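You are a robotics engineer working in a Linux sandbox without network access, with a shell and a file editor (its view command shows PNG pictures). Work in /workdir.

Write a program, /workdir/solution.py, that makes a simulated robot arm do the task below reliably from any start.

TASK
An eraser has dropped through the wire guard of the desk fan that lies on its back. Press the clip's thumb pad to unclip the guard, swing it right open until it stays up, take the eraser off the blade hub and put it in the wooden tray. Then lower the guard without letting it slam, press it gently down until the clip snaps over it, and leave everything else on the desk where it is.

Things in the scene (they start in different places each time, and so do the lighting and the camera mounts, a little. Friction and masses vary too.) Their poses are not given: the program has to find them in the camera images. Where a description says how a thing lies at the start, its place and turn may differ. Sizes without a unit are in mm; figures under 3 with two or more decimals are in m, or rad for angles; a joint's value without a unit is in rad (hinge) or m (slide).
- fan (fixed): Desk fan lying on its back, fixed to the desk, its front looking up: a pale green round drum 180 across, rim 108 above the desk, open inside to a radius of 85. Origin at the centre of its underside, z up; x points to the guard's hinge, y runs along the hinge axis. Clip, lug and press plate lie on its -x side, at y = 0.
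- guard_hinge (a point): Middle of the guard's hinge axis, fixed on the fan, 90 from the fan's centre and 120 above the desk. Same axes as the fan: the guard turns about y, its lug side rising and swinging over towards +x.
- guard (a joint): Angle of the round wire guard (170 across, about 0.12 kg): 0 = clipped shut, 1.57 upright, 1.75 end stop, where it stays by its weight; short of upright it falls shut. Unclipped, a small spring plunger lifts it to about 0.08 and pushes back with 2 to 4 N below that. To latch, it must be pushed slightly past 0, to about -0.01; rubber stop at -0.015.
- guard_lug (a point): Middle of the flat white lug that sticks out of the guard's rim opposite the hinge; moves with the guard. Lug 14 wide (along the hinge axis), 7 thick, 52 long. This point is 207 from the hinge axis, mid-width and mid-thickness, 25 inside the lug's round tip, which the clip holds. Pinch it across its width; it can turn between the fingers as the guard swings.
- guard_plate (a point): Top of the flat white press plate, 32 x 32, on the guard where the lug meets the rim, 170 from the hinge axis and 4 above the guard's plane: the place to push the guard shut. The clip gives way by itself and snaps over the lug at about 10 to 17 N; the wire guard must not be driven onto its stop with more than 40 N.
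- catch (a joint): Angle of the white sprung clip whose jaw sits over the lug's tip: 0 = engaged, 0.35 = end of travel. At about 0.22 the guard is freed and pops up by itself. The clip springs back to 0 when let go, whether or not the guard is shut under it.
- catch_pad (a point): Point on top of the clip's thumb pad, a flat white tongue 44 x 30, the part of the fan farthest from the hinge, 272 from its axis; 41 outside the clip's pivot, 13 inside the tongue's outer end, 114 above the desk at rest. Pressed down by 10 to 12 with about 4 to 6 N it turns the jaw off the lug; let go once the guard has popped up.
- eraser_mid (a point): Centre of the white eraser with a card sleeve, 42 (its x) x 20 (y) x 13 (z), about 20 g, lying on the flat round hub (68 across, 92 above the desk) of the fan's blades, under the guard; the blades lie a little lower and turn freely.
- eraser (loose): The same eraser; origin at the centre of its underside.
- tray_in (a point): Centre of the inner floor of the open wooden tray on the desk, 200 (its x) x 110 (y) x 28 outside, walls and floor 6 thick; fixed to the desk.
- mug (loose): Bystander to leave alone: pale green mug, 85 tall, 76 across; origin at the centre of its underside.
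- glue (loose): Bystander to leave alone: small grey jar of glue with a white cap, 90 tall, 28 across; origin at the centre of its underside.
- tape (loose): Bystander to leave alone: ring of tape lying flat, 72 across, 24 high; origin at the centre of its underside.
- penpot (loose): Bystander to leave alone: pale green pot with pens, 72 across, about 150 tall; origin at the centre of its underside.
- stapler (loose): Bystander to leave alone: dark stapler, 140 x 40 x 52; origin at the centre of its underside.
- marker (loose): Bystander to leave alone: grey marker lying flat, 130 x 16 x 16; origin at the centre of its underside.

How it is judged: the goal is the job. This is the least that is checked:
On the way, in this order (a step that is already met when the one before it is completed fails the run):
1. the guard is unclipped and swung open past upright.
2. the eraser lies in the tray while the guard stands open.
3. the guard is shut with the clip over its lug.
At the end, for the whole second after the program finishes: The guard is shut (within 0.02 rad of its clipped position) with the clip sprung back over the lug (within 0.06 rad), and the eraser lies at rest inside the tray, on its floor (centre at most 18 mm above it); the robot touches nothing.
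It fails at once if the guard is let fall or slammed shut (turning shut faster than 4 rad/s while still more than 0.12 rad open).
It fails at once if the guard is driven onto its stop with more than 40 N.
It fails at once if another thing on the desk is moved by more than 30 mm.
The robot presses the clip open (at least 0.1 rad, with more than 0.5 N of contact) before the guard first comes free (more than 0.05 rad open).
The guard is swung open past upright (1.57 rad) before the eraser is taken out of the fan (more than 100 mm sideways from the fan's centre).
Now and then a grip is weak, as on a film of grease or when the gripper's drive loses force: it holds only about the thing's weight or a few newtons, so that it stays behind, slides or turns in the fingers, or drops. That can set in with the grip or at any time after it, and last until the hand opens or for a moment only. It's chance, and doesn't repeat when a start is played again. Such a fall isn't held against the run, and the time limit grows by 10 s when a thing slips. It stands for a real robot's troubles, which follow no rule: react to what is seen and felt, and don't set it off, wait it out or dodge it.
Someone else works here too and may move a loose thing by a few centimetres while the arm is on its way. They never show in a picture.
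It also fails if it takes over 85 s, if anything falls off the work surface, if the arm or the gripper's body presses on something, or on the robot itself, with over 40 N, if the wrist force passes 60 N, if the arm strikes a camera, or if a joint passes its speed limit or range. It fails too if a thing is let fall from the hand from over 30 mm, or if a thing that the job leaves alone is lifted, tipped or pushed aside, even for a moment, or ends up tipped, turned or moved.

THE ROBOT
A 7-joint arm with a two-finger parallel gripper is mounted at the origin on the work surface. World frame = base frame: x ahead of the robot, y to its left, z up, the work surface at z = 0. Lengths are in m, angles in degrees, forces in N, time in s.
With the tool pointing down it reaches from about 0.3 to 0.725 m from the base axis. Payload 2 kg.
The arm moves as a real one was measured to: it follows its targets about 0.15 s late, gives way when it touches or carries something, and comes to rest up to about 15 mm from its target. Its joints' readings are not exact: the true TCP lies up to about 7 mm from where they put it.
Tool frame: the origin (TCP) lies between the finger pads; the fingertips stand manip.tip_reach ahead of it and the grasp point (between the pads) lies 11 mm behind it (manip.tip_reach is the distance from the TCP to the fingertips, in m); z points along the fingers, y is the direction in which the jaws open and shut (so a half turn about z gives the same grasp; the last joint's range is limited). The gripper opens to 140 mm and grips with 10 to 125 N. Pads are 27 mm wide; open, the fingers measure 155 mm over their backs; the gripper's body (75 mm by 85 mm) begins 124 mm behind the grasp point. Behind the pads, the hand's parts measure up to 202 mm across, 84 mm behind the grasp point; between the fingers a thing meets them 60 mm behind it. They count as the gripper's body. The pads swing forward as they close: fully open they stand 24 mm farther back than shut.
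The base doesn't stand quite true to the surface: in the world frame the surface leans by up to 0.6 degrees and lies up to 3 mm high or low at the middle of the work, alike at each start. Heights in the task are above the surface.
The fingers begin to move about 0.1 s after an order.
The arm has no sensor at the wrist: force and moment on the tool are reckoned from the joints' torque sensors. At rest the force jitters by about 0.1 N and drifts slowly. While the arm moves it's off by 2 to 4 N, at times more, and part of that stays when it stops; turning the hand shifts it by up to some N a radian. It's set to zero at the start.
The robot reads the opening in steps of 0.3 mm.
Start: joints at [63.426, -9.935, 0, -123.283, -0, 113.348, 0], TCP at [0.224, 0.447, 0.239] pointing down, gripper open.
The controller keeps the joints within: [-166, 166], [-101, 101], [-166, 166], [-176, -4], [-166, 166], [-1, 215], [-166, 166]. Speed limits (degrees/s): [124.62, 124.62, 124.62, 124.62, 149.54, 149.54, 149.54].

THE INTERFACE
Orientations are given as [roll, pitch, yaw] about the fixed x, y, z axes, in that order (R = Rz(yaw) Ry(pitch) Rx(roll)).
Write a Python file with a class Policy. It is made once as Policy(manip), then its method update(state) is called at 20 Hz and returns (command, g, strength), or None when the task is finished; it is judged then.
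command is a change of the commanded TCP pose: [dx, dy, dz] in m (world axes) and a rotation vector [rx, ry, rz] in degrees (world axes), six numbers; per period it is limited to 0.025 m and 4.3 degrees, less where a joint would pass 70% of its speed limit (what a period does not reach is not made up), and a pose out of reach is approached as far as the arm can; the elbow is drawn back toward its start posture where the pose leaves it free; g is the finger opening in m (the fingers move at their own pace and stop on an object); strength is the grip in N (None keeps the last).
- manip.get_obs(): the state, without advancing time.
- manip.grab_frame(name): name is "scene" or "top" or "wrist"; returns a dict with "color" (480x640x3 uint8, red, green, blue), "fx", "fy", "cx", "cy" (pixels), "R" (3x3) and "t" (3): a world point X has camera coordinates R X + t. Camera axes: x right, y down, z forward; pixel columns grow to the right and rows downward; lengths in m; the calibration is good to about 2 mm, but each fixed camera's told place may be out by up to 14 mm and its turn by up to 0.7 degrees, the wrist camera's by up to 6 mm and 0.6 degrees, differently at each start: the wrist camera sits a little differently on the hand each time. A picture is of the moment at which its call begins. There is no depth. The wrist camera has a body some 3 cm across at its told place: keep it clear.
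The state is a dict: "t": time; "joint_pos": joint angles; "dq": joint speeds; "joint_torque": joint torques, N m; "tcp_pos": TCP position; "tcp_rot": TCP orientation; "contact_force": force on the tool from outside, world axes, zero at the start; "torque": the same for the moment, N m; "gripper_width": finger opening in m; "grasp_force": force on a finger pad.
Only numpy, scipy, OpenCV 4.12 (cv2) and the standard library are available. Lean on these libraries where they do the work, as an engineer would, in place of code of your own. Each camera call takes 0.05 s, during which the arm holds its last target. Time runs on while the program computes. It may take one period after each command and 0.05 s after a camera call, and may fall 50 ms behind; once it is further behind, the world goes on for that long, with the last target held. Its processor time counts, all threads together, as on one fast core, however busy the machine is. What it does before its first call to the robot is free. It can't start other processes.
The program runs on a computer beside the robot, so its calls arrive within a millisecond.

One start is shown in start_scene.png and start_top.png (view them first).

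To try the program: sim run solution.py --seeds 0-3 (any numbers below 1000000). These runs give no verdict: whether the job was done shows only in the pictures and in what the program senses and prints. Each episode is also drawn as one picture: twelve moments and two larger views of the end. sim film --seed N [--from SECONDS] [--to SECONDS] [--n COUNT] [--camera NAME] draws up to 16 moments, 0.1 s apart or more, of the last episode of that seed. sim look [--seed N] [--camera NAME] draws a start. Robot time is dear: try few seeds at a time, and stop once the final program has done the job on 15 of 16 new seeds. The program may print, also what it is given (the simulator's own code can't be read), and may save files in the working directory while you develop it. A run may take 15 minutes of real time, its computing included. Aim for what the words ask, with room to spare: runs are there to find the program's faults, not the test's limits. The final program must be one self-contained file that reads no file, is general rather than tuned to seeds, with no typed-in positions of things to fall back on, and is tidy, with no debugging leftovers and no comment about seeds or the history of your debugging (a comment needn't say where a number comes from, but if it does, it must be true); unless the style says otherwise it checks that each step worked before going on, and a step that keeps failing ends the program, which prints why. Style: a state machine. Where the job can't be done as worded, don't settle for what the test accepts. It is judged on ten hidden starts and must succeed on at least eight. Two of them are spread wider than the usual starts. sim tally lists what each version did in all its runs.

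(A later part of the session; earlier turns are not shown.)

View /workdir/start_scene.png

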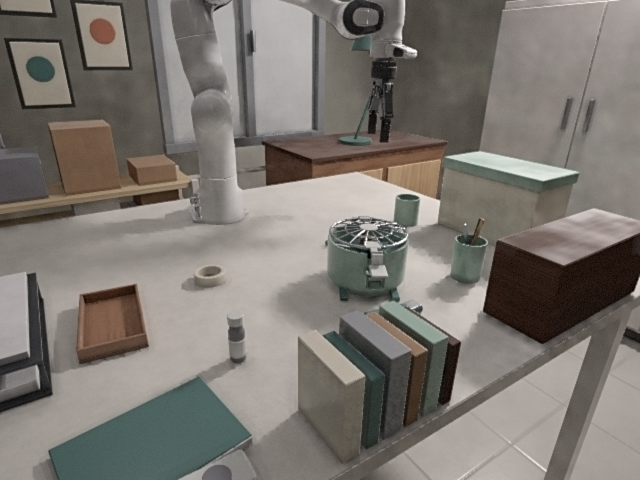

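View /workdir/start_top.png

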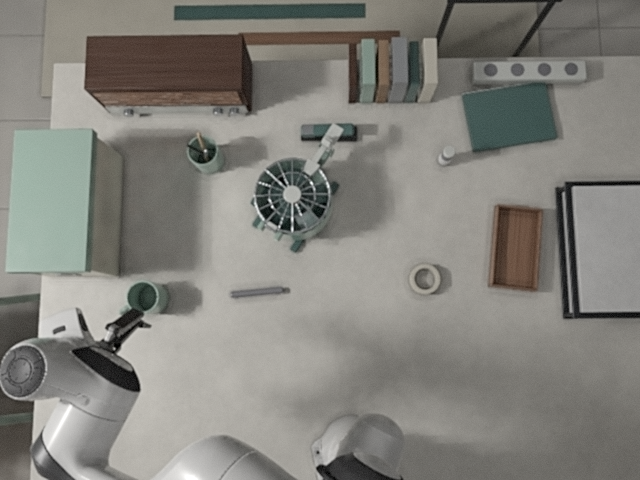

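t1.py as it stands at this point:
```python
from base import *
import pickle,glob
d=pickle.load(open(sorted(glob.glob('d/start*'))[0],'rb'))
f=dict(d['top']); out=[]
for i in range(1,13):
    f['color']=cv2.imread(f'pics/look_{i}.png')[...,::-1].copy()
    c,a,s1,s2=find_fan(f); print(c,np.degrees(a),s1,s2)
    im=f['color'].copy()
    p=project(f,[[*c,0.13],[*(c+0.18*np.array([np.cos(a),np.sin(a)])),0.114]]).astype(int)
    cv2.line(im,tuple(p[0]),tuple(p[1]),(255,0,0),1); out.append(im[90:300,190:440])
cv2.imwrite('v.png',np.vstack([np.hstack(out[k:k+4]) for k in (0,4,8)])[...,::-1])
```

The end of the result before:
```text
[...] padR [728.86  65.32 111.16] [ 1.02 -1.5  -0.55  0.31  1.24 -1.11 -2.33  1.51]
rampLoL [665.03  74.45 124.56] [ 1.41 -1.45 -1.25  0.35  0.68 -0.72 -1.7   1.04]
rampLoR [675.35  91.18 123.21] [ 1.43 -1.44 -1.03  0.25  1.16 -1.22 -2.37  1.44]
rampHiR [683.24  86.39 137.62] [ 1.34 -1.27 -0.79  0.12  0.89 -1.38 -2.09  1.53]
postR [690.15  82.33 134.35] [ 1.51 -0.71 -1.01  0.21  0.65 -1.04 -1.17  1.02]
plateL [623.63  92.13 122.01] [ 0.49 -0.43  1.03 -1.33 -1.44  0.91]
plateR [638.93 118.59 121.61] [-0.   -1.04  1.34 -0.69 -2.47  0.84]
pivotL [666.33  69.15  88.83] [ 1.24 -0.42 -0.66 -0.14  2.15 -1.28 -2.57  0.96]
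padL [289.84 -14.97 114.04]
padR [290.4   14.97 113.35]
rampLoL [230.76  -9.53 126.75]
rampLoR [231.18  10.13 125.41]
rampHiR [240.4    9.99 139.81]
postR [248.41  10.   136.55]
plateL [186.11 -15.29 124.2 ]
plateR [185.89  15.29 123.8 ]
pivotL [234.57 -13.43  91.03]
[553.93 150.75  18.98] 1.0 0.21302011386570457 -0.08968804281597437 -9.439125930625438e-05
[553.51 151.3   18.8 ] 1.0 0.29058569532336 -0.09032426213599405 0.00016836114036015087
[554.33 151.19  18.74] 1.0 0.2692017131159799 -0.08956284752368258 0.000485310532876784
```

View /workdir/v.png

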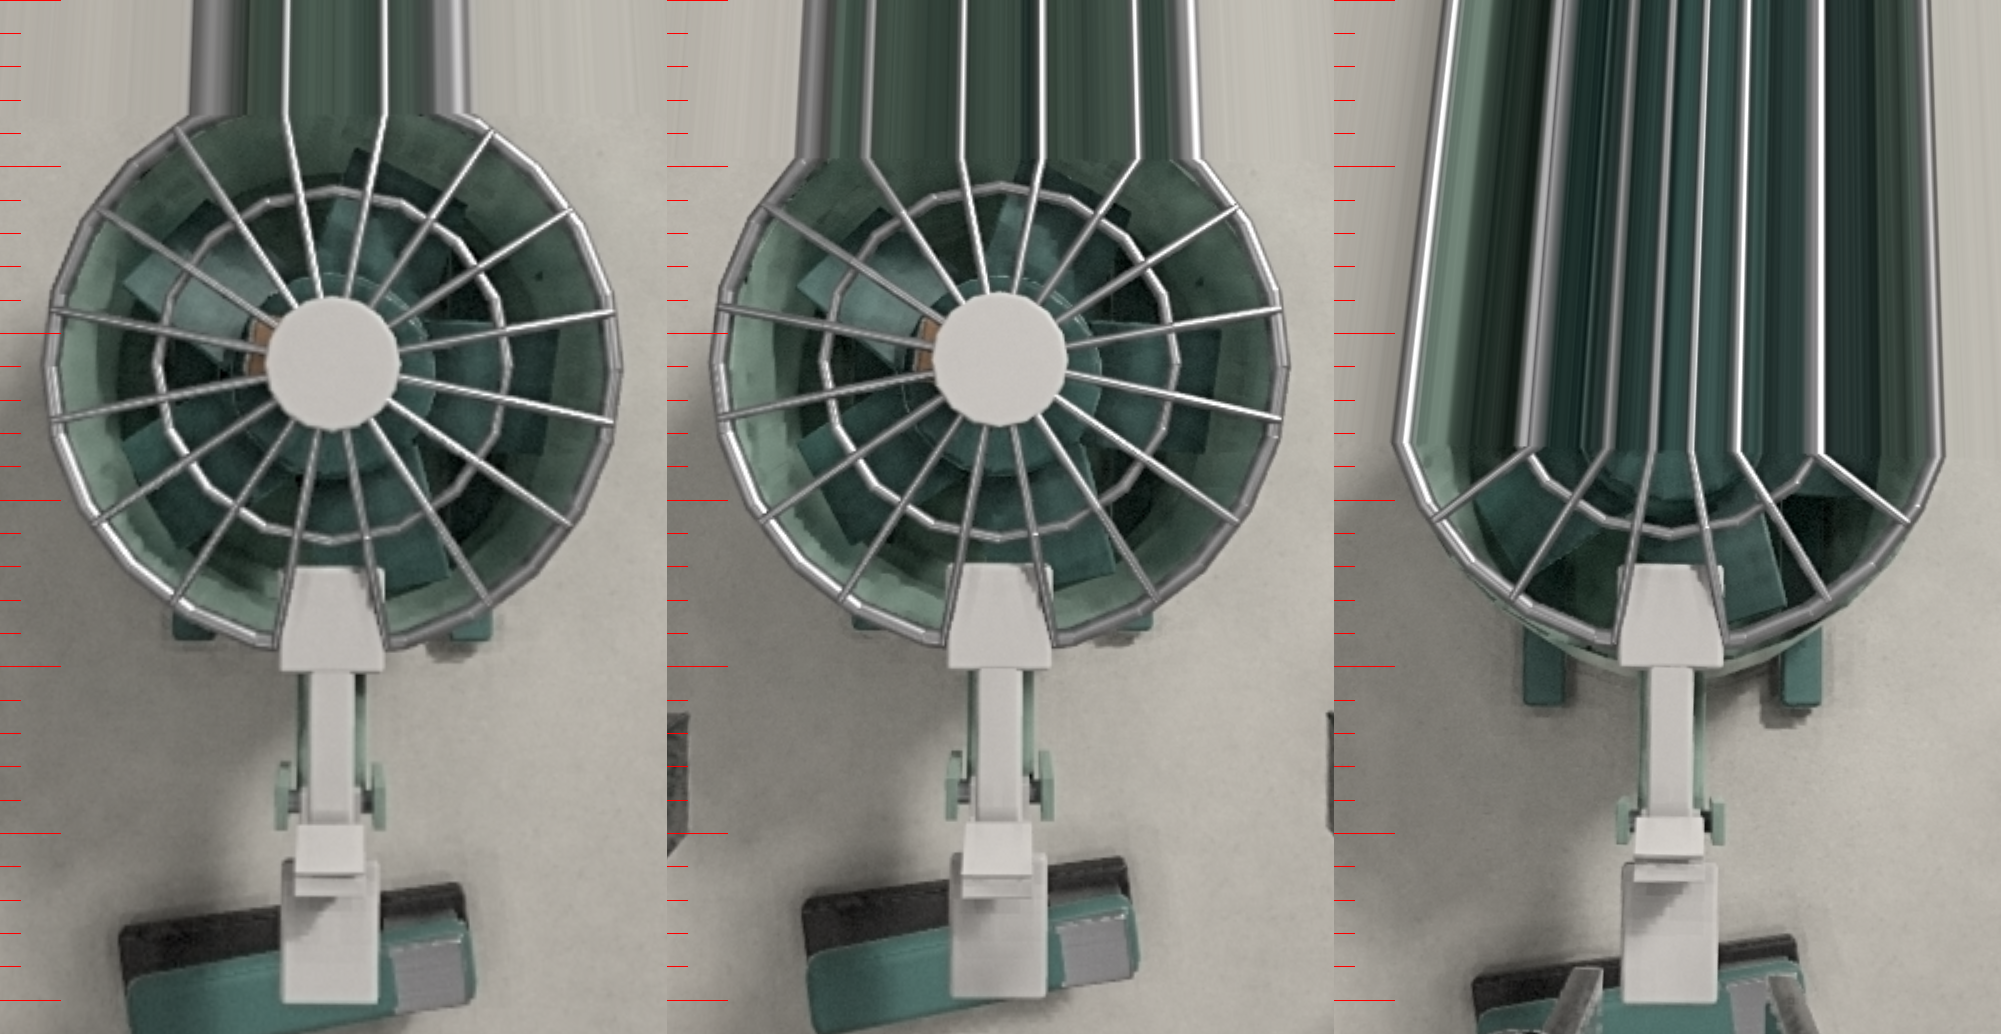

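```bash
cd /workdir; cat >> t4.py <<'E'
print('-----')
def poly(r,w,n,ph=0,skip=0):
    a=ph+np.arange(n+1)*2*np.pi/n; V=np.c_[0.09+r*np.cos(a),r*np.sin(a),0*a+w]
    return [(V[i],V[i+1]) for i in range(skip,n-skip)]
def segs2(pairs,n):
    P,T=[],[]
    for a,b in pairs:
        a,b=np.array(a,float),np.array(b,float)
        P.append(a+np.outer((np.arange(n)+.5)/n,b-a)); T.append(np.tile((b-a)/np.linalg.norm(b-a),(n,1)))
    return np.vstack(P),np.vstack(T)
rev=lambda L:[(b,a) for a,b in L]
def guard(s):
    capr,capw,rr,rw,rh,sw0,sw1,sh,pin,lw,rim=s
    parts=[segs2(poly(capr,capw,16),2),segs2(poly(rr+rh,rw,16),2),segs2(rev(poly(rr-rh,rw,16)),2),segs2(rev(poly(rim,0,24,skip=1)),2)]
    sp=[]
    for k in range(1,15):
        a=(k+.5)*np.pi/8; d=np.array([np.cos(a),np.sin(a),0]); q=np.array([-d[1],d[0],0])
        A=np.array([0.09,0,sw0])+0.025*d; B=np.array([0.09,0,sw1])+0.078*d
        sp+=[(A-sh*q,B-sh*q),(B+sh*q,A+sh*q)]
    parts.append(segs2(sp,4))
    parts.append(segs2([((pin,0.009,0.004),(pin,-0.009,0.004))],10))
    parts.append(segs2([((0.184,-lw,0.0035),(0.215,-lw,0.0035)),((0.215,lw,0.0035),(0.184,lw,0.0035))],12))
    return np.vstack([p[0] for p in parts]),np.vstack([p[1] for p in parts])
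s0=np.array([.02,.01,.052,.005,.0015,.008,.002,.0012,.150,.007,.082])
ids=[1,2,3,4]
W=np.hstack([fr[i]['color'][...,0] for i in ids]).astype('f4')
def mk(x):
    P,T=guard(x[4:]); R=Rot.from_euler('z',x[3]).as_matrix(); return P@R.T+x[:3],T@R.T
x0=np.r_[(o-0.18*e)[:2],0.118,np.arctan2(e[1],e[0]),s0]
P,T=mk(x0); vis=[]
for i in ids:
    uv=project(fr[i],P); vis.append((uv[:,1]>8)&((uv[:,1]<250)|(i!=4)))
def model(x):
    P,T=mk(x); return [np.vstack([project(fr[i],Q[v])+[640*k,0] for k,(i,v) in enumerate(zip(ids,vis))]) for Q in (P,P+1e-3*T)]
x,ok,hit,dd=fit_edges(W,model,x0,[.005,.005,.005,.03]+[.003]*11,[4,3,2,2,2]); print(x*1e3,ok.mean(),dd[ok].std())
im=cv2.resize(np.hstack([fr[i]['color'] for i in ids]),None,fx=3,fy=3,interpolation=cv2.INTER_CUBIC)
for p,k in zip(model(x)[0],ok): cv2.circle(im,tuple((p*3+1.5).astype(int)),2,(0,255,0) if k else (255,0,0),-1)
cv2.imwrite('v.png',np.hstack([im[:1000,640*3+450:640*3+1400],im[:1000,1280*3+450:1280*3+1400]])[...,::-1])
E
python3 t4.py | tail -2
```

View /workdir/v.png

```text
-----
[ 475.52  197.41  121.32 -533.66   19.58   11.41   51.82    6.36    1.12   11.74    4.55    0.82  150.15    6.48   83.3 ] 0.8723653395784543 0.4598629097059827
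```

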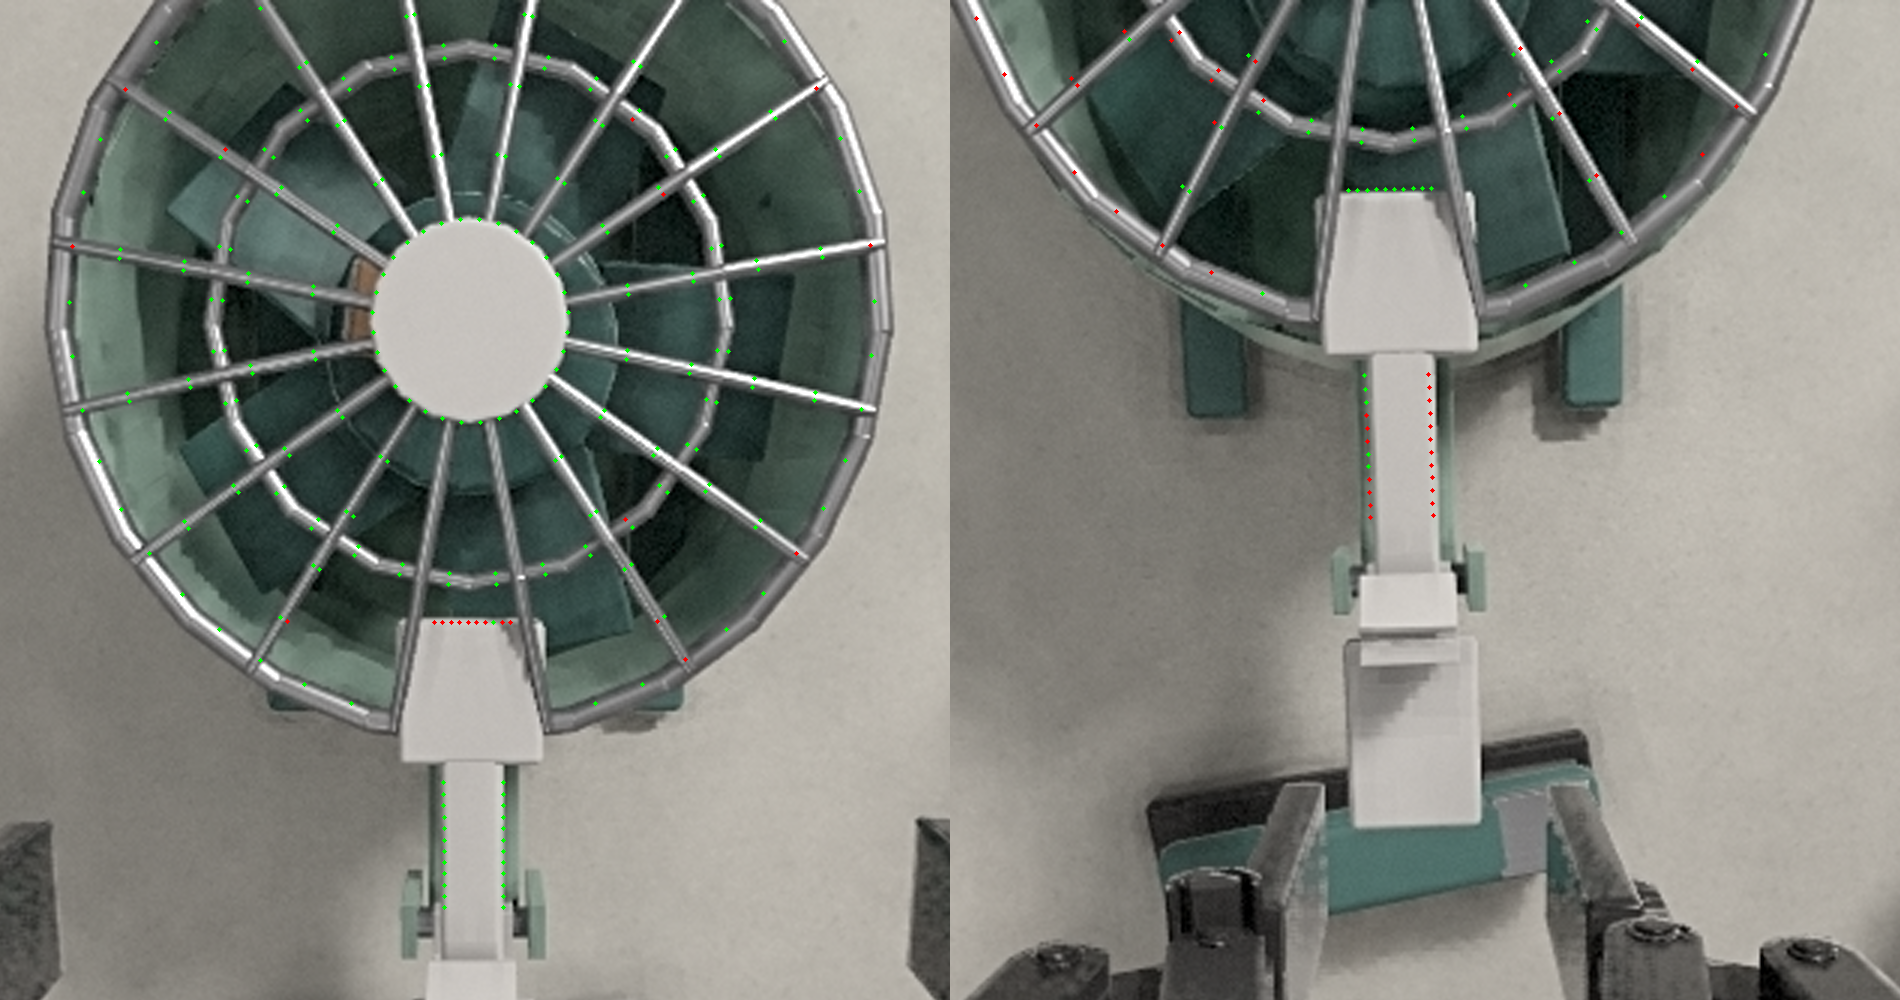

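```bash
cd /workdir; cat > solution.py <<'E'
"""Take an eraser out of a desk fan: unclip and open the guard, put the eraser in the tray,
lower the guard and latch it.

The top camera finds the fan and the tray roughly; the wrist camera, calibrated against the
fingers, measures everything the hand touches.  Units are m, rad, N and s.

Points of the fan are written (u, v, w), from the middle of the hinge axis: u towards the clip,
v along the hinge axis, w up.
"""
import cv2
import numpy as np
from scipy.ndimage import gaussian_filter1d
from scipy.optimize import least_squares
from scipy.spatial.transform import Rotation

DT = 0.05
UP = np.array([0.0, 0.0, 1.0])

# Fan
HINGE_HEIGHT = 0.120
FAN_CENTRE = 0.090                  # u of the drum's axis
HUB_HEIGHT = 0.092
LUG_GRIP = 0.206                    # from the hinge, between the press plate and the clip
LUG_WIDTH = 0.014
PLATE = np.array([0.170, 0.0, 0.004])
CLIP_PIVOT = np.array([0.231, 0.0, -0.030])
PAD_CONTACT = np.array([0.269, 0.0, -0.006])
AJAR, WIDE_OPEN = 0.08, 1.75        # guard angles: on the plunger, on the end stop

# Eraser and tray
ERASER = np.array([0.042, 0.020, 0.013])
TRAY = np.array([0.200, 0.110, 0.028])
TRAY_WALL = 0.006

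# Hand
FINGER_HALF_WIDTH = 0.0135
FULLY_OPEN = 0.140
NARROW = 0.042                      # opening with room around the lug or the eraser


# ---------------------------------------------------------------------------- geometry

def heading(angle):
    return np.array([np.cos(angle), np.sin(angle), 0.0])


def wrap(angle, period=2 * np.pi):
    return (angle + period / 2) % period - period / 2


def pointing_down(yaw):
    return Rotation.from_euler("xyz", [np.pi, 0.0, yaw])


def swung(points, angle):
    """Points (u, v, w) turned about the v axis, u rising."""
    c, s = np.cos(angle), np.sin(angle)
    return np.asarray(points) @ np.array([[c, 0, s], [0, 1, 0], [-s, 0, c]])


class Pose:
    """An upright frame: origin and heading."""

    def __init__(self, origin, yaw):
        self.origin, self.yaw = np.array(origin, float), wrap(yaw)
        self.axes = np.array([heading(yaw), heading(yaw + np.pi / 2), UP])

    def world(self, local):
        return self.origin + np.asarray(local) @ self.axes

    def local(self, world):
        return (np.asarray(world) - self.origin) @ self.axes.T


# ---------------------------------------------------------------------------- vision

def project(frame, points):
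    c = np.asarray(points) @ frame["R"].T + frame["t"]
    return c[..., :2] / c[..., 2:] * [frame["fx"], frame["fy"]] + [frame["cx"], frame["cy"]]


def sample(image, pixels):
    return cv2.remap(image, pixels.astype(np.float32), None, cv2.INTER_LINEAR,
                     borderMode=cv2.BORDER_REPLICATE)


def level_grid(centre, half_size, step):
    """World points of a level square; rows run along x, columns along y."""
    k = np.arange(-half_size, half_size, step)
    return centre + np.stack(np.broadcast_arrays(k[:, None], k[None, :], 0.0), axis=-1)


def red(frame):
    """The channel in which white and chrome stand out most from the green fan."""
    return frame["color"][..., 0].astype(np.float32)


def remounted(frame, error):
    """The frame with its camera shifted by error[:3] and turned by error[3:]."""
    turn = Rotation.from_rotvec(error[3:]).as_matrix()
    return dict(frame, R=turn @ frame["R"], t=turn @ frame["t"] + error[:3])


def edge_points(segments, count):
    """Points along line segments, and with each a second one just ahead: shape (2, n, 3)."""
    start, end = np.array(segments, float).transpose(1, 0, 2)
    share = (np.arange(count)[:, None, None] + 0.5) / count
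    return np.array([(start + s * (end - start)).reshape(-1, 3) for s in (share, share + 0.01)])


def reverse(segments):
    return [(b, a) for a, b in segments]


def fit_edges(image, model, guess, spread, reaches):
    """Fit model(x), the pixels of edge_points with the brighter side on their left, to an image.

    Edges are searched within each of `reaches` pixels in turn; `spread` is the uncertainty of
    the guess.  Returns x and the share of the visible points that lie on an edge.
    """
    guess, spread = np.array(guess, float), np.array(spread, float)
    x = guess
    for reach in reaches:
        pixel, ahead = model(x)
        along = (ahead - pixel) / np.linalg.norm(ahead - pixel, axis=1, keepdims=True)
        normal = along[:, ::-1] * [1, -1]
        offsets = np.arange(-reach - 2, reach + 2.01, 0.25)
        lines = pixel[:, None] + offsets[:, None] * normal[:, None]
        profile = np.mean([sample(image, lines + k * along[:, None]) for k in (-1, 0, 1)], axis=0)
        slope = 4 * gaussian_filter1d(profile, 2.5, axis=1, order=1)[:, 8:-8]
        offsets = offsets[8:-8]
        best = (slope * (1 - 0.5 * (offsets / reach) ** 2)).argmax(axis=1)
        strength = slope[np.arange(len(best)), best]
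        visible = np.all((pixel > 4) & (pixel < np.array(image.shape[::-1]) - 5), axis=1)
        weight = np.clip(strength / 10, 0, 1) * (strength > 3) * visible
        edge = pixel + offsets[best, None] * normal
        scale = max(0.6, reach / 4)

        def misses(x):
            return ((model(x)[0] - edge) * normal).sum(axis=1)

        def residuals(z):
            d = misses(guess + z * spread) / scale
            return np.r_[weight * scale * np.sign(d) * np.sqrt(np.log1p(d * d)), z]

        x = guess + spread * least_squares(residuals, (x - guess) / spread, max_nfev=8).x
    return x, np.sum((weight > 0) & (np.abs(misses(x)) < 1)) / max(visible.sum(), 1)


def finger_edges():
    """Outline of the fully open pads as the wrist camera sees it, in the tool frame."""
    x, z = 0.0129, -0.017
    segments = []
    for side in (1, -1):
        inner, outer = side * 0.070, side * 0.0766
        outline = [((-x, outer, z - 0.030), (-x, outer, z - 0.002)),
                   ((-x, outer - side * 0.001, z), (-x, inner + side * 0.001, z)),
                   ((0.001 - x, inner, z), (x - 0.001, inner, z)),
                   ((x, inner, z - 0.002), (x, inner, z - 0.025))]
        segments += outline if side > 0 else reverse(outline)
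    return edge_points(segments, 16)


def guard_edges():
    """Edges of the shut guard: centre cap, inner ring, rim, spokes, press plate and lug."""
    def polar(radius, angle, w):
        return radius * heading(angle) + [FAN_CENTRE, 0.0, w]

    def ring(radius, w, sides):
        corners = [polar(radius, a, w) for a in np.linspace(0, 2 * np.pi, sides + 1)]
        return list(zip(corners[:-1], corners[1:]))

    rings = (ring(0.0196, 0.0114, 16) + ring(0.0529, 0.0064, 16)
             + reverse(ring(0.0507, 0.0064, 16)) + reverse(ring(0.0833, 0.0, 24)[1:-1]))
    spokes = []
    for angle in (np.arange(1, 15) + 0.5) * np.pi / 8:
        inner, outer = polar(0.025, angle, 0.0117), polar(0.078, angle, 0.0045)
        half = 0.0008 * heading(angle + np.pi / 2)
        spokes += [(inner - half, outer - half), (outer + half, inner + half)]
    flats = [((0.150, 0.009, 0.004), (0.150, -0.009, 0.004)),
             ((0.184, -0.0066, 0.0035), (0.215, -0.0066, 0.0035)),
             ((0.215, 0.0066, 0.0035), (0.184, 0.0066, 0.0035))]
    return np.hstack([edge_points(rings, 2), edge_points(spokes, 4), edge_points(flats, 12)])


FINGER_EDGES = finger_edges()
GUARD_EDGES = guard_edges()


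def find_mount_error(frame, tool_position, tool_rotation, images):
    """Wrist camera's mounting error from pictures of the open fingers, or None."""
    points = FINGER_EDGES @ tool_rotation.as_matrix().T + tool_position
    # The dark fingers stay put while the background changes, so the maximum clears it.
    error, share = fit_edges(np.max(images, axis=0), lambda x: project(remounted(frame, x), points),
                             np.zeros(6), [0.003] * 3 + [0.005] * 3, (16, 8, 4, 2))
    return error if share > 0.7 else None


def spot_fan(frame, around, half_size, step):
    """Rough pose of the shut fan, from its white cap in a dark ring and its plate, or None."""
    light = np.log(red(frame) + 8)
    grid = level_grid(np.r_[around[:2], HINGE_HEIGHT + 0.011], half_size, step)
    plan = sample(light, project(frame, grid))
    k = np.arange(-int(0.08 / step), int(0.08 / step) + 1) * step
    radius = np.hypot(k[:, None], k)
    sector = np.floor(np.arctan2(k[:, None], k) / (np.pi / 3)) % 6

    def mean_over(mask):
        return cv2.filter2D(plan, -1, (mask / mask.sum()).astype(np.float32))

    ring = [mean_over((radius > 0.026) & (radius < 0.078) & (sector == i)) for i in range(6)]
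    score = mean_over(radius < 0.019) - (np.max(ring, axis=0) + np.mean(ring, axis=0)) / 2
    if score.max() < 0.25:
        return None
    centre = np.r_[grid[np.unravel_index(score.argmax(), score.shape)][:2], HINGE_HEIGHT]
    plate = [(u, v, 0.004) for u in np.linspace(0.063, 0.082, 6)
             for v in np.linspace(-0.014, 0.014, 11)]
    yaws = np.radians(np.arange(0, 360, 1.5))
    seen = sample(light, project(frame, [Pose(centre, yaw).world(plate) for yaw in yaws]))
    yaw = yaws[(seen.mean(axis=1) - seen.std(axis=1)).argmax()]
    return Pose(centre - FAN_CENTRE * heading(yaw), yaw)


def fit_fan(frame, rough):
    """Exact pose of the shut fan in a wrist picture, or None."""
    edges = GUARD_EDGES - [FAN_CENTRE, 0, 0]
    guess = np.r_[rough.world([FAN_CENTRE, 0, 0]), rough.yaw]
    x, share = fit_edges(red(frame), lambda x: project(frame, Pose(x[:3], x[3]).world(edges)),
                         guess, [0.005, 0.005, 0.006, 0.05], (10, 6, 3, 2, 2))
    return Pose(x[:3] - FAN_CENTRE * heading(x[3]), x[3]) if share > 0.65 else None


def fit_guard_angle(frame, fan):
    """Angle of a guard that is clipped or ajar, or None if it isn't seen lying on the fan."""
    def model(x):
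        return project(frame, fan.world(swung(GUARD_EDGES, x[0]) + x[1:]))

    fits = [fit_edges(red(frame), model, [angle, 0, 0, 0], [0.05, 0.002, 0.002, 0.0005], (5, 3, 2))
            for angle in (0.0, AJAR)]
    x, share = max(fits, key=lambda fit: fit[1])
    return x[0] if share > 0.55 else None


def blobs(mask, grid):
    """Pose (x along its length), length, width and area of each blob of a mask on a level grid."""
    step = grid[1, 0, 0] - grid[0, 0, 0]
    contours, _ = cv2.findContours(mask.astype(np.uint8), cv2.RETR_EXTERNAL, cv2.CHAIN_APPROX_NONE)
    for contour in contours:
        (column, row), (a, b), degrees = cv2.minAreaRect(contour)
        yaw = np.radians(90 - degrees if a >= b else -degrees)
        yield (Pose(grid[0, 0] + [row * step, column * step, 0], yaw), (max(a, b) + 1) * step,
               (min(a, b) + 1) * step, cv2.contourArea(contour) * step ** 2)


def redness(plan):
    plan = cv2.GaussianBlur(plan.astype(np.float32), (0, 0), 1.0)
    return (plan[..., 0] - plan[..., 1]) / (plan[..., 0] + plan[..., 1] + 10)


def find_tray(frame, around):
    """Pose of the tray's underside: the wood-coloured rectangle of its size, or None."""
    grid = level_grid(np.r_[around[:2], TRAY[2] * 0.75], 0.65, 0.0025)
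    warm = redness(sample(frame["color"], project(frame, grid)))
    mask = (warm > np.median(warm) + 0.07).astype(np.uint8)
    mask = cv2.morphologyEx(mask, cv2.MORPH_OPEN, np.ones((3, 3), np.uint8))
    found = [(abs(length - TRAY[0]) + abs(width - TRAY[1]), pose)
             for pose, length, width, area in blobs(mask, grid) if area > 0.6 * TRAY[0] * TRAY[1]]
    miss, pose = min(found, key=lambda item: item[0], default=(np.inf, None))
    return Pose(pose.origin * [1, 1, 0], pose.yaw) if miss < 0.04 else None


# ---------------------------------------------------------------------------- motion

class Arm:
    """Leads the arm along a reference pose and trims away its resting error.

    The motions are generators that yield once per control period.
    """

    LAG = 4                          # periods by which the arm trails its reference
    TRIM_GAIN = 3.0                  # 1/s
    TRIM_LIMIT = 0.02

    def __init__(self, state):
        self.sense(state)
        self.goal, self.goal_rotation = self.position, self.rotation
        self.sent, self.sent_rotation = self.position, self.rotation
        self.trail = [self.position] * self.LAG
        self.trim = np.zeros(3)
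        self.trimming = np.ones(3)   # per world axis; off where a contact holds the hand back
        self.opening, self.strength = FULLY_OPEN, 20.0

    def sense(self, state):
        self.position = np.array(state["tcp_pos"])
        self.rotation = Rotation.from_euler("xyz", state["tcp_rot"], degrees=True)
        self.force = np.array(state["contact_force"])
        self.width = state["gripper_width"]
        self.squeeze = state["grasp_force"]

    def command(self):
        if np.linalg.norm(self.goal - self.trail[0]) < 0.09 * self.LAG * DT:
            error = self.trail[0] - self.position
            self.trim += self.TRIM_GAIN * DT * self.trimming * np.clip(error, -0.006, 0.006)
            self.trim = np.clip(self.trim, -self.TRIM_LIMIT, self.TRIM_LIMIT)
        self.trail = self.trail[1:] + [self.goal]
        step = self.goal + self.trim - self.sent
        turn = (self.goal_rotation * self.sent_rotation.inv()).as_rotvec(degrees=True)
        self.sent, self.sent_rotation = self.sent + step, self.goal_rotation
        return np.r_[step, turn], self.opening, self.strength

    def wait(self, seconds):
        for _ in range(round(seconds / DT)):
            yield

    def follow(self, points, rotation=None, speed=0.3, turn_rate=1.0):
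        """Run through the points with rounded corners, easing in and out."""
        path = np.vstack([self.goal, points])
        distance = np.r_[0, np.cumsum(np.linalg.norm(np.diff(path, axis=0), axis=1))]
        start = self.goal_rotation
        turn = np.zeros(3) if rotation is None else (rotation * start.inv()).as_rotvec()
        count = 1 + int(max(distance[-1] / speed, np.linalg.norm(turn) / turn_rate) / DT)
        share = np.r_[np.zeros(8), np.linspace(0, 1, count + 1), np.ones(8)]
        track = np.array([np.interp(share * distance[-1], distance, axis) for axis in path.T]
                         + [share])
        window = np.hanning(11 if speed > 0.1 else 7)[1:-1]
        track = cv2.filter2D(track, -1, window[None] / window.sum(),
                             borderType=cv2.BORDER_REPLICATE)
        margin = 8 - len(window) // 2
        for *point, turned in track.T[margin + 1:-margin]:
            self.goal = np.array(point)
            self.goal_rotation = Rotation.from_rotvec(turned * turn) * start
            yield

    def settle(self, tolerance=0.0015, timeout=1.2):
        """Wait until the hand rests at its reference."""
        for _ in range(round(timeout / DT)):
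            before = self.position
            yield
            if (np.linalg.norm(self.position - self.goal) < tolerance
                    and np.linalg.norm(self.position - before) < 0.0004):
                return

    def move(self, points, rotation=None, speed=0.3, tolerance=0.0015):
        yield from self.follow(points, rotation, speed)
        yield from self.settle(tolerance)

    def grip(self, opening, strength=None):
        """Order an opening and wait until the fingers stand still."""
        self.opening, self.strength = opening, strength or self.strength
        yield from self.wait(0.2)
        for _ in range(30):
            before = self.width
            yield
            if abs(self.width - before) < 0.0005:
                return

    def press(self, step_at, limit, steps):
        """Advance by step_at() each period until the upward force has risen by `limit`.

        Ends early when step_at() returns None.  Returns the last rise of the force.
        """
        self.trimming = np.array([1.0, 1.0, 0.0])
        rest, rise = self.force[2], 0.0
        for _ in range(steps):
            rise = self.force[2] - rest
            step = step_at(rise)
            if rise > limit or step is None:
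                break
            if rise > 3:
                self.trimming = np.zeros(3)
            self.goal = self.goal + step
            yield
        return rise


# ---------------------------------------------------------------------------- the job

class Abort(Exception):
    """A step keeps failing."""


class Policy:
    """State machine: each state is a generator method that returns the next state."""

    def __init__(self, manip):
        self.manip = manip
        self.tip = manip.tip_reach
        self.arm = None
        self.mount_error = np.zeros(6)
        self.fan = self.tray = None
        self.eraser_in_tray = False
        self.tries = {}
        self.machine = self.run()

    def update(self, state):
        if self.arm is None:
            self.arm = Arm(state)
        self.arm.sense(state)
        try:
            next(self.machine)
        except StopIteration:
            return None
        except Abort as reason:
            print(f"Giving up at {state['t']:.1f} s: {reason}")
            return None
        return self.arm.command()

    def run(self):
        state = self.survey
        while state is not None:
            state = yield from state()

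    def attempt(self, step, limit):
        """Count a try at a step; returns the number of earlier ones."""
        earlier = self.tries.get(step, 0)
        if earlier >= limit:
            raise Abort(f"could not {step} in {limit} tries")
        self.tries[step] = earlier + 1
        return earlier

    def wrist_frame(self):
        return remounted(self.manip.grab_frame("wrist"), self.mount_error)

    def tips_at(self, local):
        """TCP position that puts the fingertips at a point of the fan."""
        return self.fan.world(local) + self.tip * UP

    def lug_hold(self, angle):
        """TCP position that holds the lug with the guard at an angle."""
        return self.tips_at(swung([LUG_GRIP, 0, 0], angle) - 0.011 * UP)

    def viewpoint(self):
        return self.tips_at([0.19, 0, 0.06])

    def survey(self):
        """Find the fan and the tray from above."""
        self.attempt("find the fan and the tray from above", 4)
        frame = self.manip.grab_frame("top")
        desk = np.array([0.5, 0.0])
        self.fan, self.tray = spot_fan(frame, desk, 0.45, 0.003), find_tray(frame, desk)
        yield
        return self.survey if self.fan is None or self.tray is None else self.measure_fan

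    def measure_fan(self):
        """Go over the fan, calibrate the wrist camera and measure the fan's pose."""
        arm = self.arm
        earlier = self.attempt("measure the fan with the wrist camera", 4)
        images = [red(self.manip.grab_frame("wrist"))]
        view = self.viewpoint() + 0.01 * earlier * self.fan.axes[1]
        way = arm.follow([view + 0.05 * UP, view], pointing_down(self.fan.yaw))
        for period, _ in enumerate(way):
            if period % 16 == 15:
                images.append(red(self.manip.grab_frame("wrist")))
            yield
        yield from arm.settle(0.004)
        frame = self.manip.grab_frame("wrist")
        error = find_mount_error(frame, arm.position, arm.rotation, images + [red(frame)])
        if error is None:
            return self.measure_fan
        self.mount_error = error
        frame = remounted(frame, error)
        rough = spot_fan(frame, self.fan.world([FAN_CENTRE, 0, 0]), 0.13, 0.0015)
        fan = rough and fit_fan(frame, rough)
        if fan is None:
            return self.measure_fan
        # The top camera misplaces the tray as it did the fan.
        shift = fan.world([FAN_CENTRE, 0, 0]) - self.fan.world([FAN_CENTRE, 0, 0])
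        self.fan, self.tray = fan, Pose(self.tray.origin + shift, self.tray.yaw)
        return self.unclip

    def unclip(self):
        """Press the thumb pad along its arc with the shut fingers."""
        arm = self.arm
        earlier = self.attempt("unclip the guard", 5)
        arm.opening = 0.0
        start = self.tips_at(PAD_CONTACT + [FINGER_HALF_WIDTH, 0, 0])
        above = start + 0.05 * UP
        yield from arm.follow([above], pointing_down(self.fan.yaw), 0.2)
        yield from arm.move([start + 0.008 * UP], speed=0.08)
        depth = 0.014 + 0.002 * min(earlier, 2)

        def step(rise):
            sunk = start[2] - arm.position[2]
            if sunk > depth:
                return None
            return 0.025 * DT * (0.35 * (sunk > 0) * self.fan.axes[0] - UP)

        yield from arm.press(step, 11 + 2 * min(earlier, 2), 60)
        yield from arm.wait(0.3)
        yield from arm.follow([above], speed=0.12)
        arm.trimming = np.ones(3)
        return self.inspect_guard

    def inspect_guard(self):
        """See whether the guard is clipped, ajar or open, and go on accordingly."""
        arm = self.arm
        arm.opening = NARROW
        yield from arm.move([self.viewpoint()], pointing_down(self.fan.yaw), 0.25, 0.004)
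        self.angle = fit_guard_angle(self.wrist_frame(), self.fan)
        if self.angle is None:
            return None
        if self.angle < AJAR / 2:
            return None if self.eraser_in_tray else self.unclip
        return self.latch if self.eraser_in_tray else self.open_guard

    def pinch_lug(self, angle):
        """Come down on the lug and pinch it; returns whether it is held."""
        arm = self.arm
        hold = self.lug_hold(angle)
        yield from arm.move([hold + 0.008 * UP, hold], speed=0.06)
        arm.trimming = np.zeros(3)
        yield from arm.grip(0.0, 20.0)
        return self.holds_lug()

    def holds_lug(self):
        return abs(self.arm.width - LUG_WIDTH) < 0.005

    def swing(self, start, end):
        """Lead the lug along its arc; returns whether it stayed in the fingers."""
        arc = [self.lug_hold(angle) for angle in np.linspace(start, end, 40)[1:]]
        for _ in self.arm.follow(arc, speed=0.11):
            if not self.holds_lug():
                return False
            yield
        yield from self.arm.wait(0.3)
        return self.holds_lug()

    def release_lug(self):
        arm = self.arm
        yield from arm.grip(NARROW)
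        arm.trimming = np.ones(3)

    def open_guard(self):
        """Pinch the lug and swing the guard to its end stop."""
        arm = self.arm
        self.attempt("swing the guard open", 4)
        if (yield from self.pinch_lug(self.angle)):
            yield from self.swing(self.angle, WIDE_OPEN - 0.02)
        yield from self.release_lug()
        clear = arm.goal + 0.04 * UP
        yield from arm.follow([clear, np.r_[self.fan.world([FAN_CENTRE, 0, 0])[:2], clear[2]]], speed=0.2)
        return self.inspect_guard
E
cat > dev_tail.py <<'E'

# ---- development wrapper
import pickle as _pk, time as _tm, os as _os
np.set_printoptions(suppress=True,precision=4,linewidth=200)
_Base=Policy
_fe=fit_edges
def fit_edges(*a):
    r=_fe(*a)
    if _os.path.exists('verbose'): print('   fit',r[0],round(r[1],2))
    return r
class _M:
    def __init__(s,m,p): s.m=m; s.p=p; s.tip_reach=m.tip_reach
    def grab_frame(s,n):
        f=s.m.grab_frame(n); s.p._fr.append(dict(f,name=n,time=s.p._st['t'],state=s.p._name,mount=s.p.mount_error.copy(),st=s.p._st)); return f
    def get_obs(s): return s.m.get_obs()
class Policy(_Base):
    def __init__(s,m):
        s._fr=[]; s._log=[]; s._name=''; super().__init__(_M(m,s))
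    def run(s):
        state=s.survey
        while state is not None:
            s._name=state.__name__; print('%.2f'%s._st['t'],s._name, getattr(s,'angle',''))
            state=yield from state()
    def update(s,st):
        s._st=st
        try: r=super().update(st)
        except Exception:
            import traceback; print(traceback.format_exc()); r=None
        s._log.append(dict(st,goal=s.arm.goal.copy(),trim=s.arm.trim.copy(),name=s._name))
        if r is None or st['t']>84:
            n='d/run_%s.pkl'%('%.4f'%abs(s._fr[0]['t'][0]))[2:]
            po=lambda p:None if p is None else (p.origin,p.yaw)
            print('end',st['t'],n,'fan',po(s.fan),'tray',po(s.tray),getattr(s,'angle',''),s.tries)
            _pk.dump(dict(log=s._log,fr=s._fr,fan=po(s.fan),tray=po(s.tray)),open(n,'wb')); return None
        return r
E
cat > go.sh <<'E'
cat solution.py dev_tail.py > dev.py; sim run dev.py --seeds $1
E
cat > t5.py <<'E'
from solution import *
import pickle,glob,time
d=pickle.load(open(sorted(glob.glob('d/start*'))[0],'rb'))
f=dict(d['top'])
for i in range(1,13):
    f['color']=cv2.imread(f'pics/look_{i}.png')[...,::-1].copy(); t=time.time()
    a=spot_fan(f,[.5,0],.45,.003); b=find_tray(f,[.5,0]); print(a.origin.round(3),np.degrees(a.yaw),b and (b.origin.round(3),np.degrees(b.yaw)),time.time()-t)
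E
python3 t5.py
```

```text
[0.465 0.23  0.12 ] -31.499999999999975 (array([ 0.551, -0.343,  0.   ]), np.float64(-17.744672775268565)) 0.07988166809082031
[0.458 0.11  0.12 ] -1.5000000000000084 (array([ 0.517, -0.283,  0.   ]), np.float64(0.0)) 0.06296539306640625
[0.419 0.086 0.12 ] -55.50000000000001 (array([ 0.495, -0.298,  0.   ]), np.float64(-14.03624439239503)) 0.06125354766845703
[0.444 0.052 0.12 ] 27.0 (array([ 0.416, -0.269,  0.   ]), np.float64(-1.6365771293640252)) 0.06071352958679199
[0.478 0.081 0.12 ] -42.000000000000036 (array([ 0.51 , -0.241,  0.   ]), np.float64(-2.9356739521026674)) 0.06106686592102051
[0.431 0.011 0.12 ] -1.5000000000000084 (array([ 0.547, -0.3  ,  0.   ]), np.float64(-9.162346839904778)) 0.061095237731933594
[0.398 0.155 0.12 ] -1.5000000000000084 (array([ 0.365, -0.276,  0.   ]), np.float64(10.304847717285156)) 0.06040048599243164
[0.462 0.207 0.12 ] -34.49999999999999 (array([ 0.466, -0.377,  0.   ]), np.float64(-10.080597877502445)) 0.060441017150878906
[0.431 0.111 0.12 ] 25.499999999999993 (array([ 0.382, -0.305,  0.   ]), np.float64(-11.309930801391602)) 0.06180691719055176
[0.42  0.065 0.12 ] 22.5 (array([ 0.474, -0.238,  0.   ]), np.float64(-14.620874404907234)) 0.061109066009521484
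[0.515 0.092 0.12 ] -21.000000000000018 (array([ 0.453, -0.236,  0.   ]), np.float64(-8.426969528198237)) 0.06272673606872559
[0.441 0.199 0.12 ] -40.50000000000003 (array([ 0.409, -0.233,  0.   ]), np.float64(0.0)) 0.06210041046142578
```

```bash
cd /workdir; touch verbose; bash go.sh 0; cat > show.py <<'E'
import pickle,sys,numpy as np,cv2
from solution import *
np.set_printoptions(suppress=True,linewidth=220,precision=1)
d=pickle.load(open(sys.argv[1],'rb')); fan=Pose(*d['fan'])
if len(sys.argv)>2:
    a,b,k=float(sys.argv[2]),float(sys.argv[3]),int(sys.argv[4])
    for x in [x for x in d['log'] if a<=x['t']<=b][::k]:
        tip=fan.local(x['tcp_pos'])-[0,0,.008]; g=fan.local(x['goal'])-[0,0,.008]; h=tip+[0,0,.011]
        print('%.2f'%x['t'],x['name'][:8],'tip',tip*1e3,'err',(tip-g)*1e3,'trim',fan.axes@x['trim']*1e3,'F',fan.axes@x['contact_force'],'w %.1f g %.1f'%(x['gripper_width']*1e3,x['grasp_force']),'r %.1f a %.2f'%(np.hypot(h[0],h[2])*1e3,np.arctan2(h[2],h[0])))
else:
    im=[]
    for f in d['fr']:
        if f['name']=='wrist' and f['state']!='measure_fan' or f is [g for g in d['fr'] if g['state']=='measure_fan'][-1]:
            c=f['color'].copy(); cv2.putText(c,'%.1f %s'%(f['time'],f['state']),(5,20),0,.7,(255,0,0),2); im.append(c)
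    while len(im)%3: im.append(0*im[0])
    cv2.imwrite('v.png',np.vstack([np.hstack(im[k:k+3]) for k in range(0,len(im),3)])[...,::-1])
E
```

```text
seed 0: ran (21.05 s)
  peaks (forces smoothed over 0.04 s; joint_speed as a share of its limit): {'wrist_N': 8.48, 'joint_speed': 0.37}
  printed:
    0.00 survey 
    0.10 measure_fan 
       fit [ 0.0019  0.0036 -0.0007 -0.0022 -0.0046 -0.0041] 1.0
       fit [ 0.5527  0.1514  0.1213 -0.5333] 0.95
    3.80 unclip 
    8.75 inspect_guard 
       fit [ 0.084   0.0002  0.0002 -0.0001] 0.95
       fit [ 0.085   0.0002  0.0002 -0.0002] 0.94
    10.25 open_guard 0.0839821619617848
    17.65 inspect_guard 0.0839821619617848
       fit [ 0.0043  0.0001 -0.0014  0.    ] 0.19
       fit [ 0.0097 -0.0001 -0.0014 -0.0001] 0.17
    end 19.7 d/run_0378.pkl fan (array([0.4752, 0.1972, 0.1213]), np.float64(-0.5333154684742087)) tray (array([ 0.5663, -0.3712,  0.0013]), np.float64(-0.30451089904573125)) None {'find the fan and the tray from above': 1, 'measure the fan with the wrist camera': 1, 'unclip the guard': 1, 'swing the guard open': 1}
seed 0 drawn, picture: /workdir/pics/film_4_0.png
1 run
```

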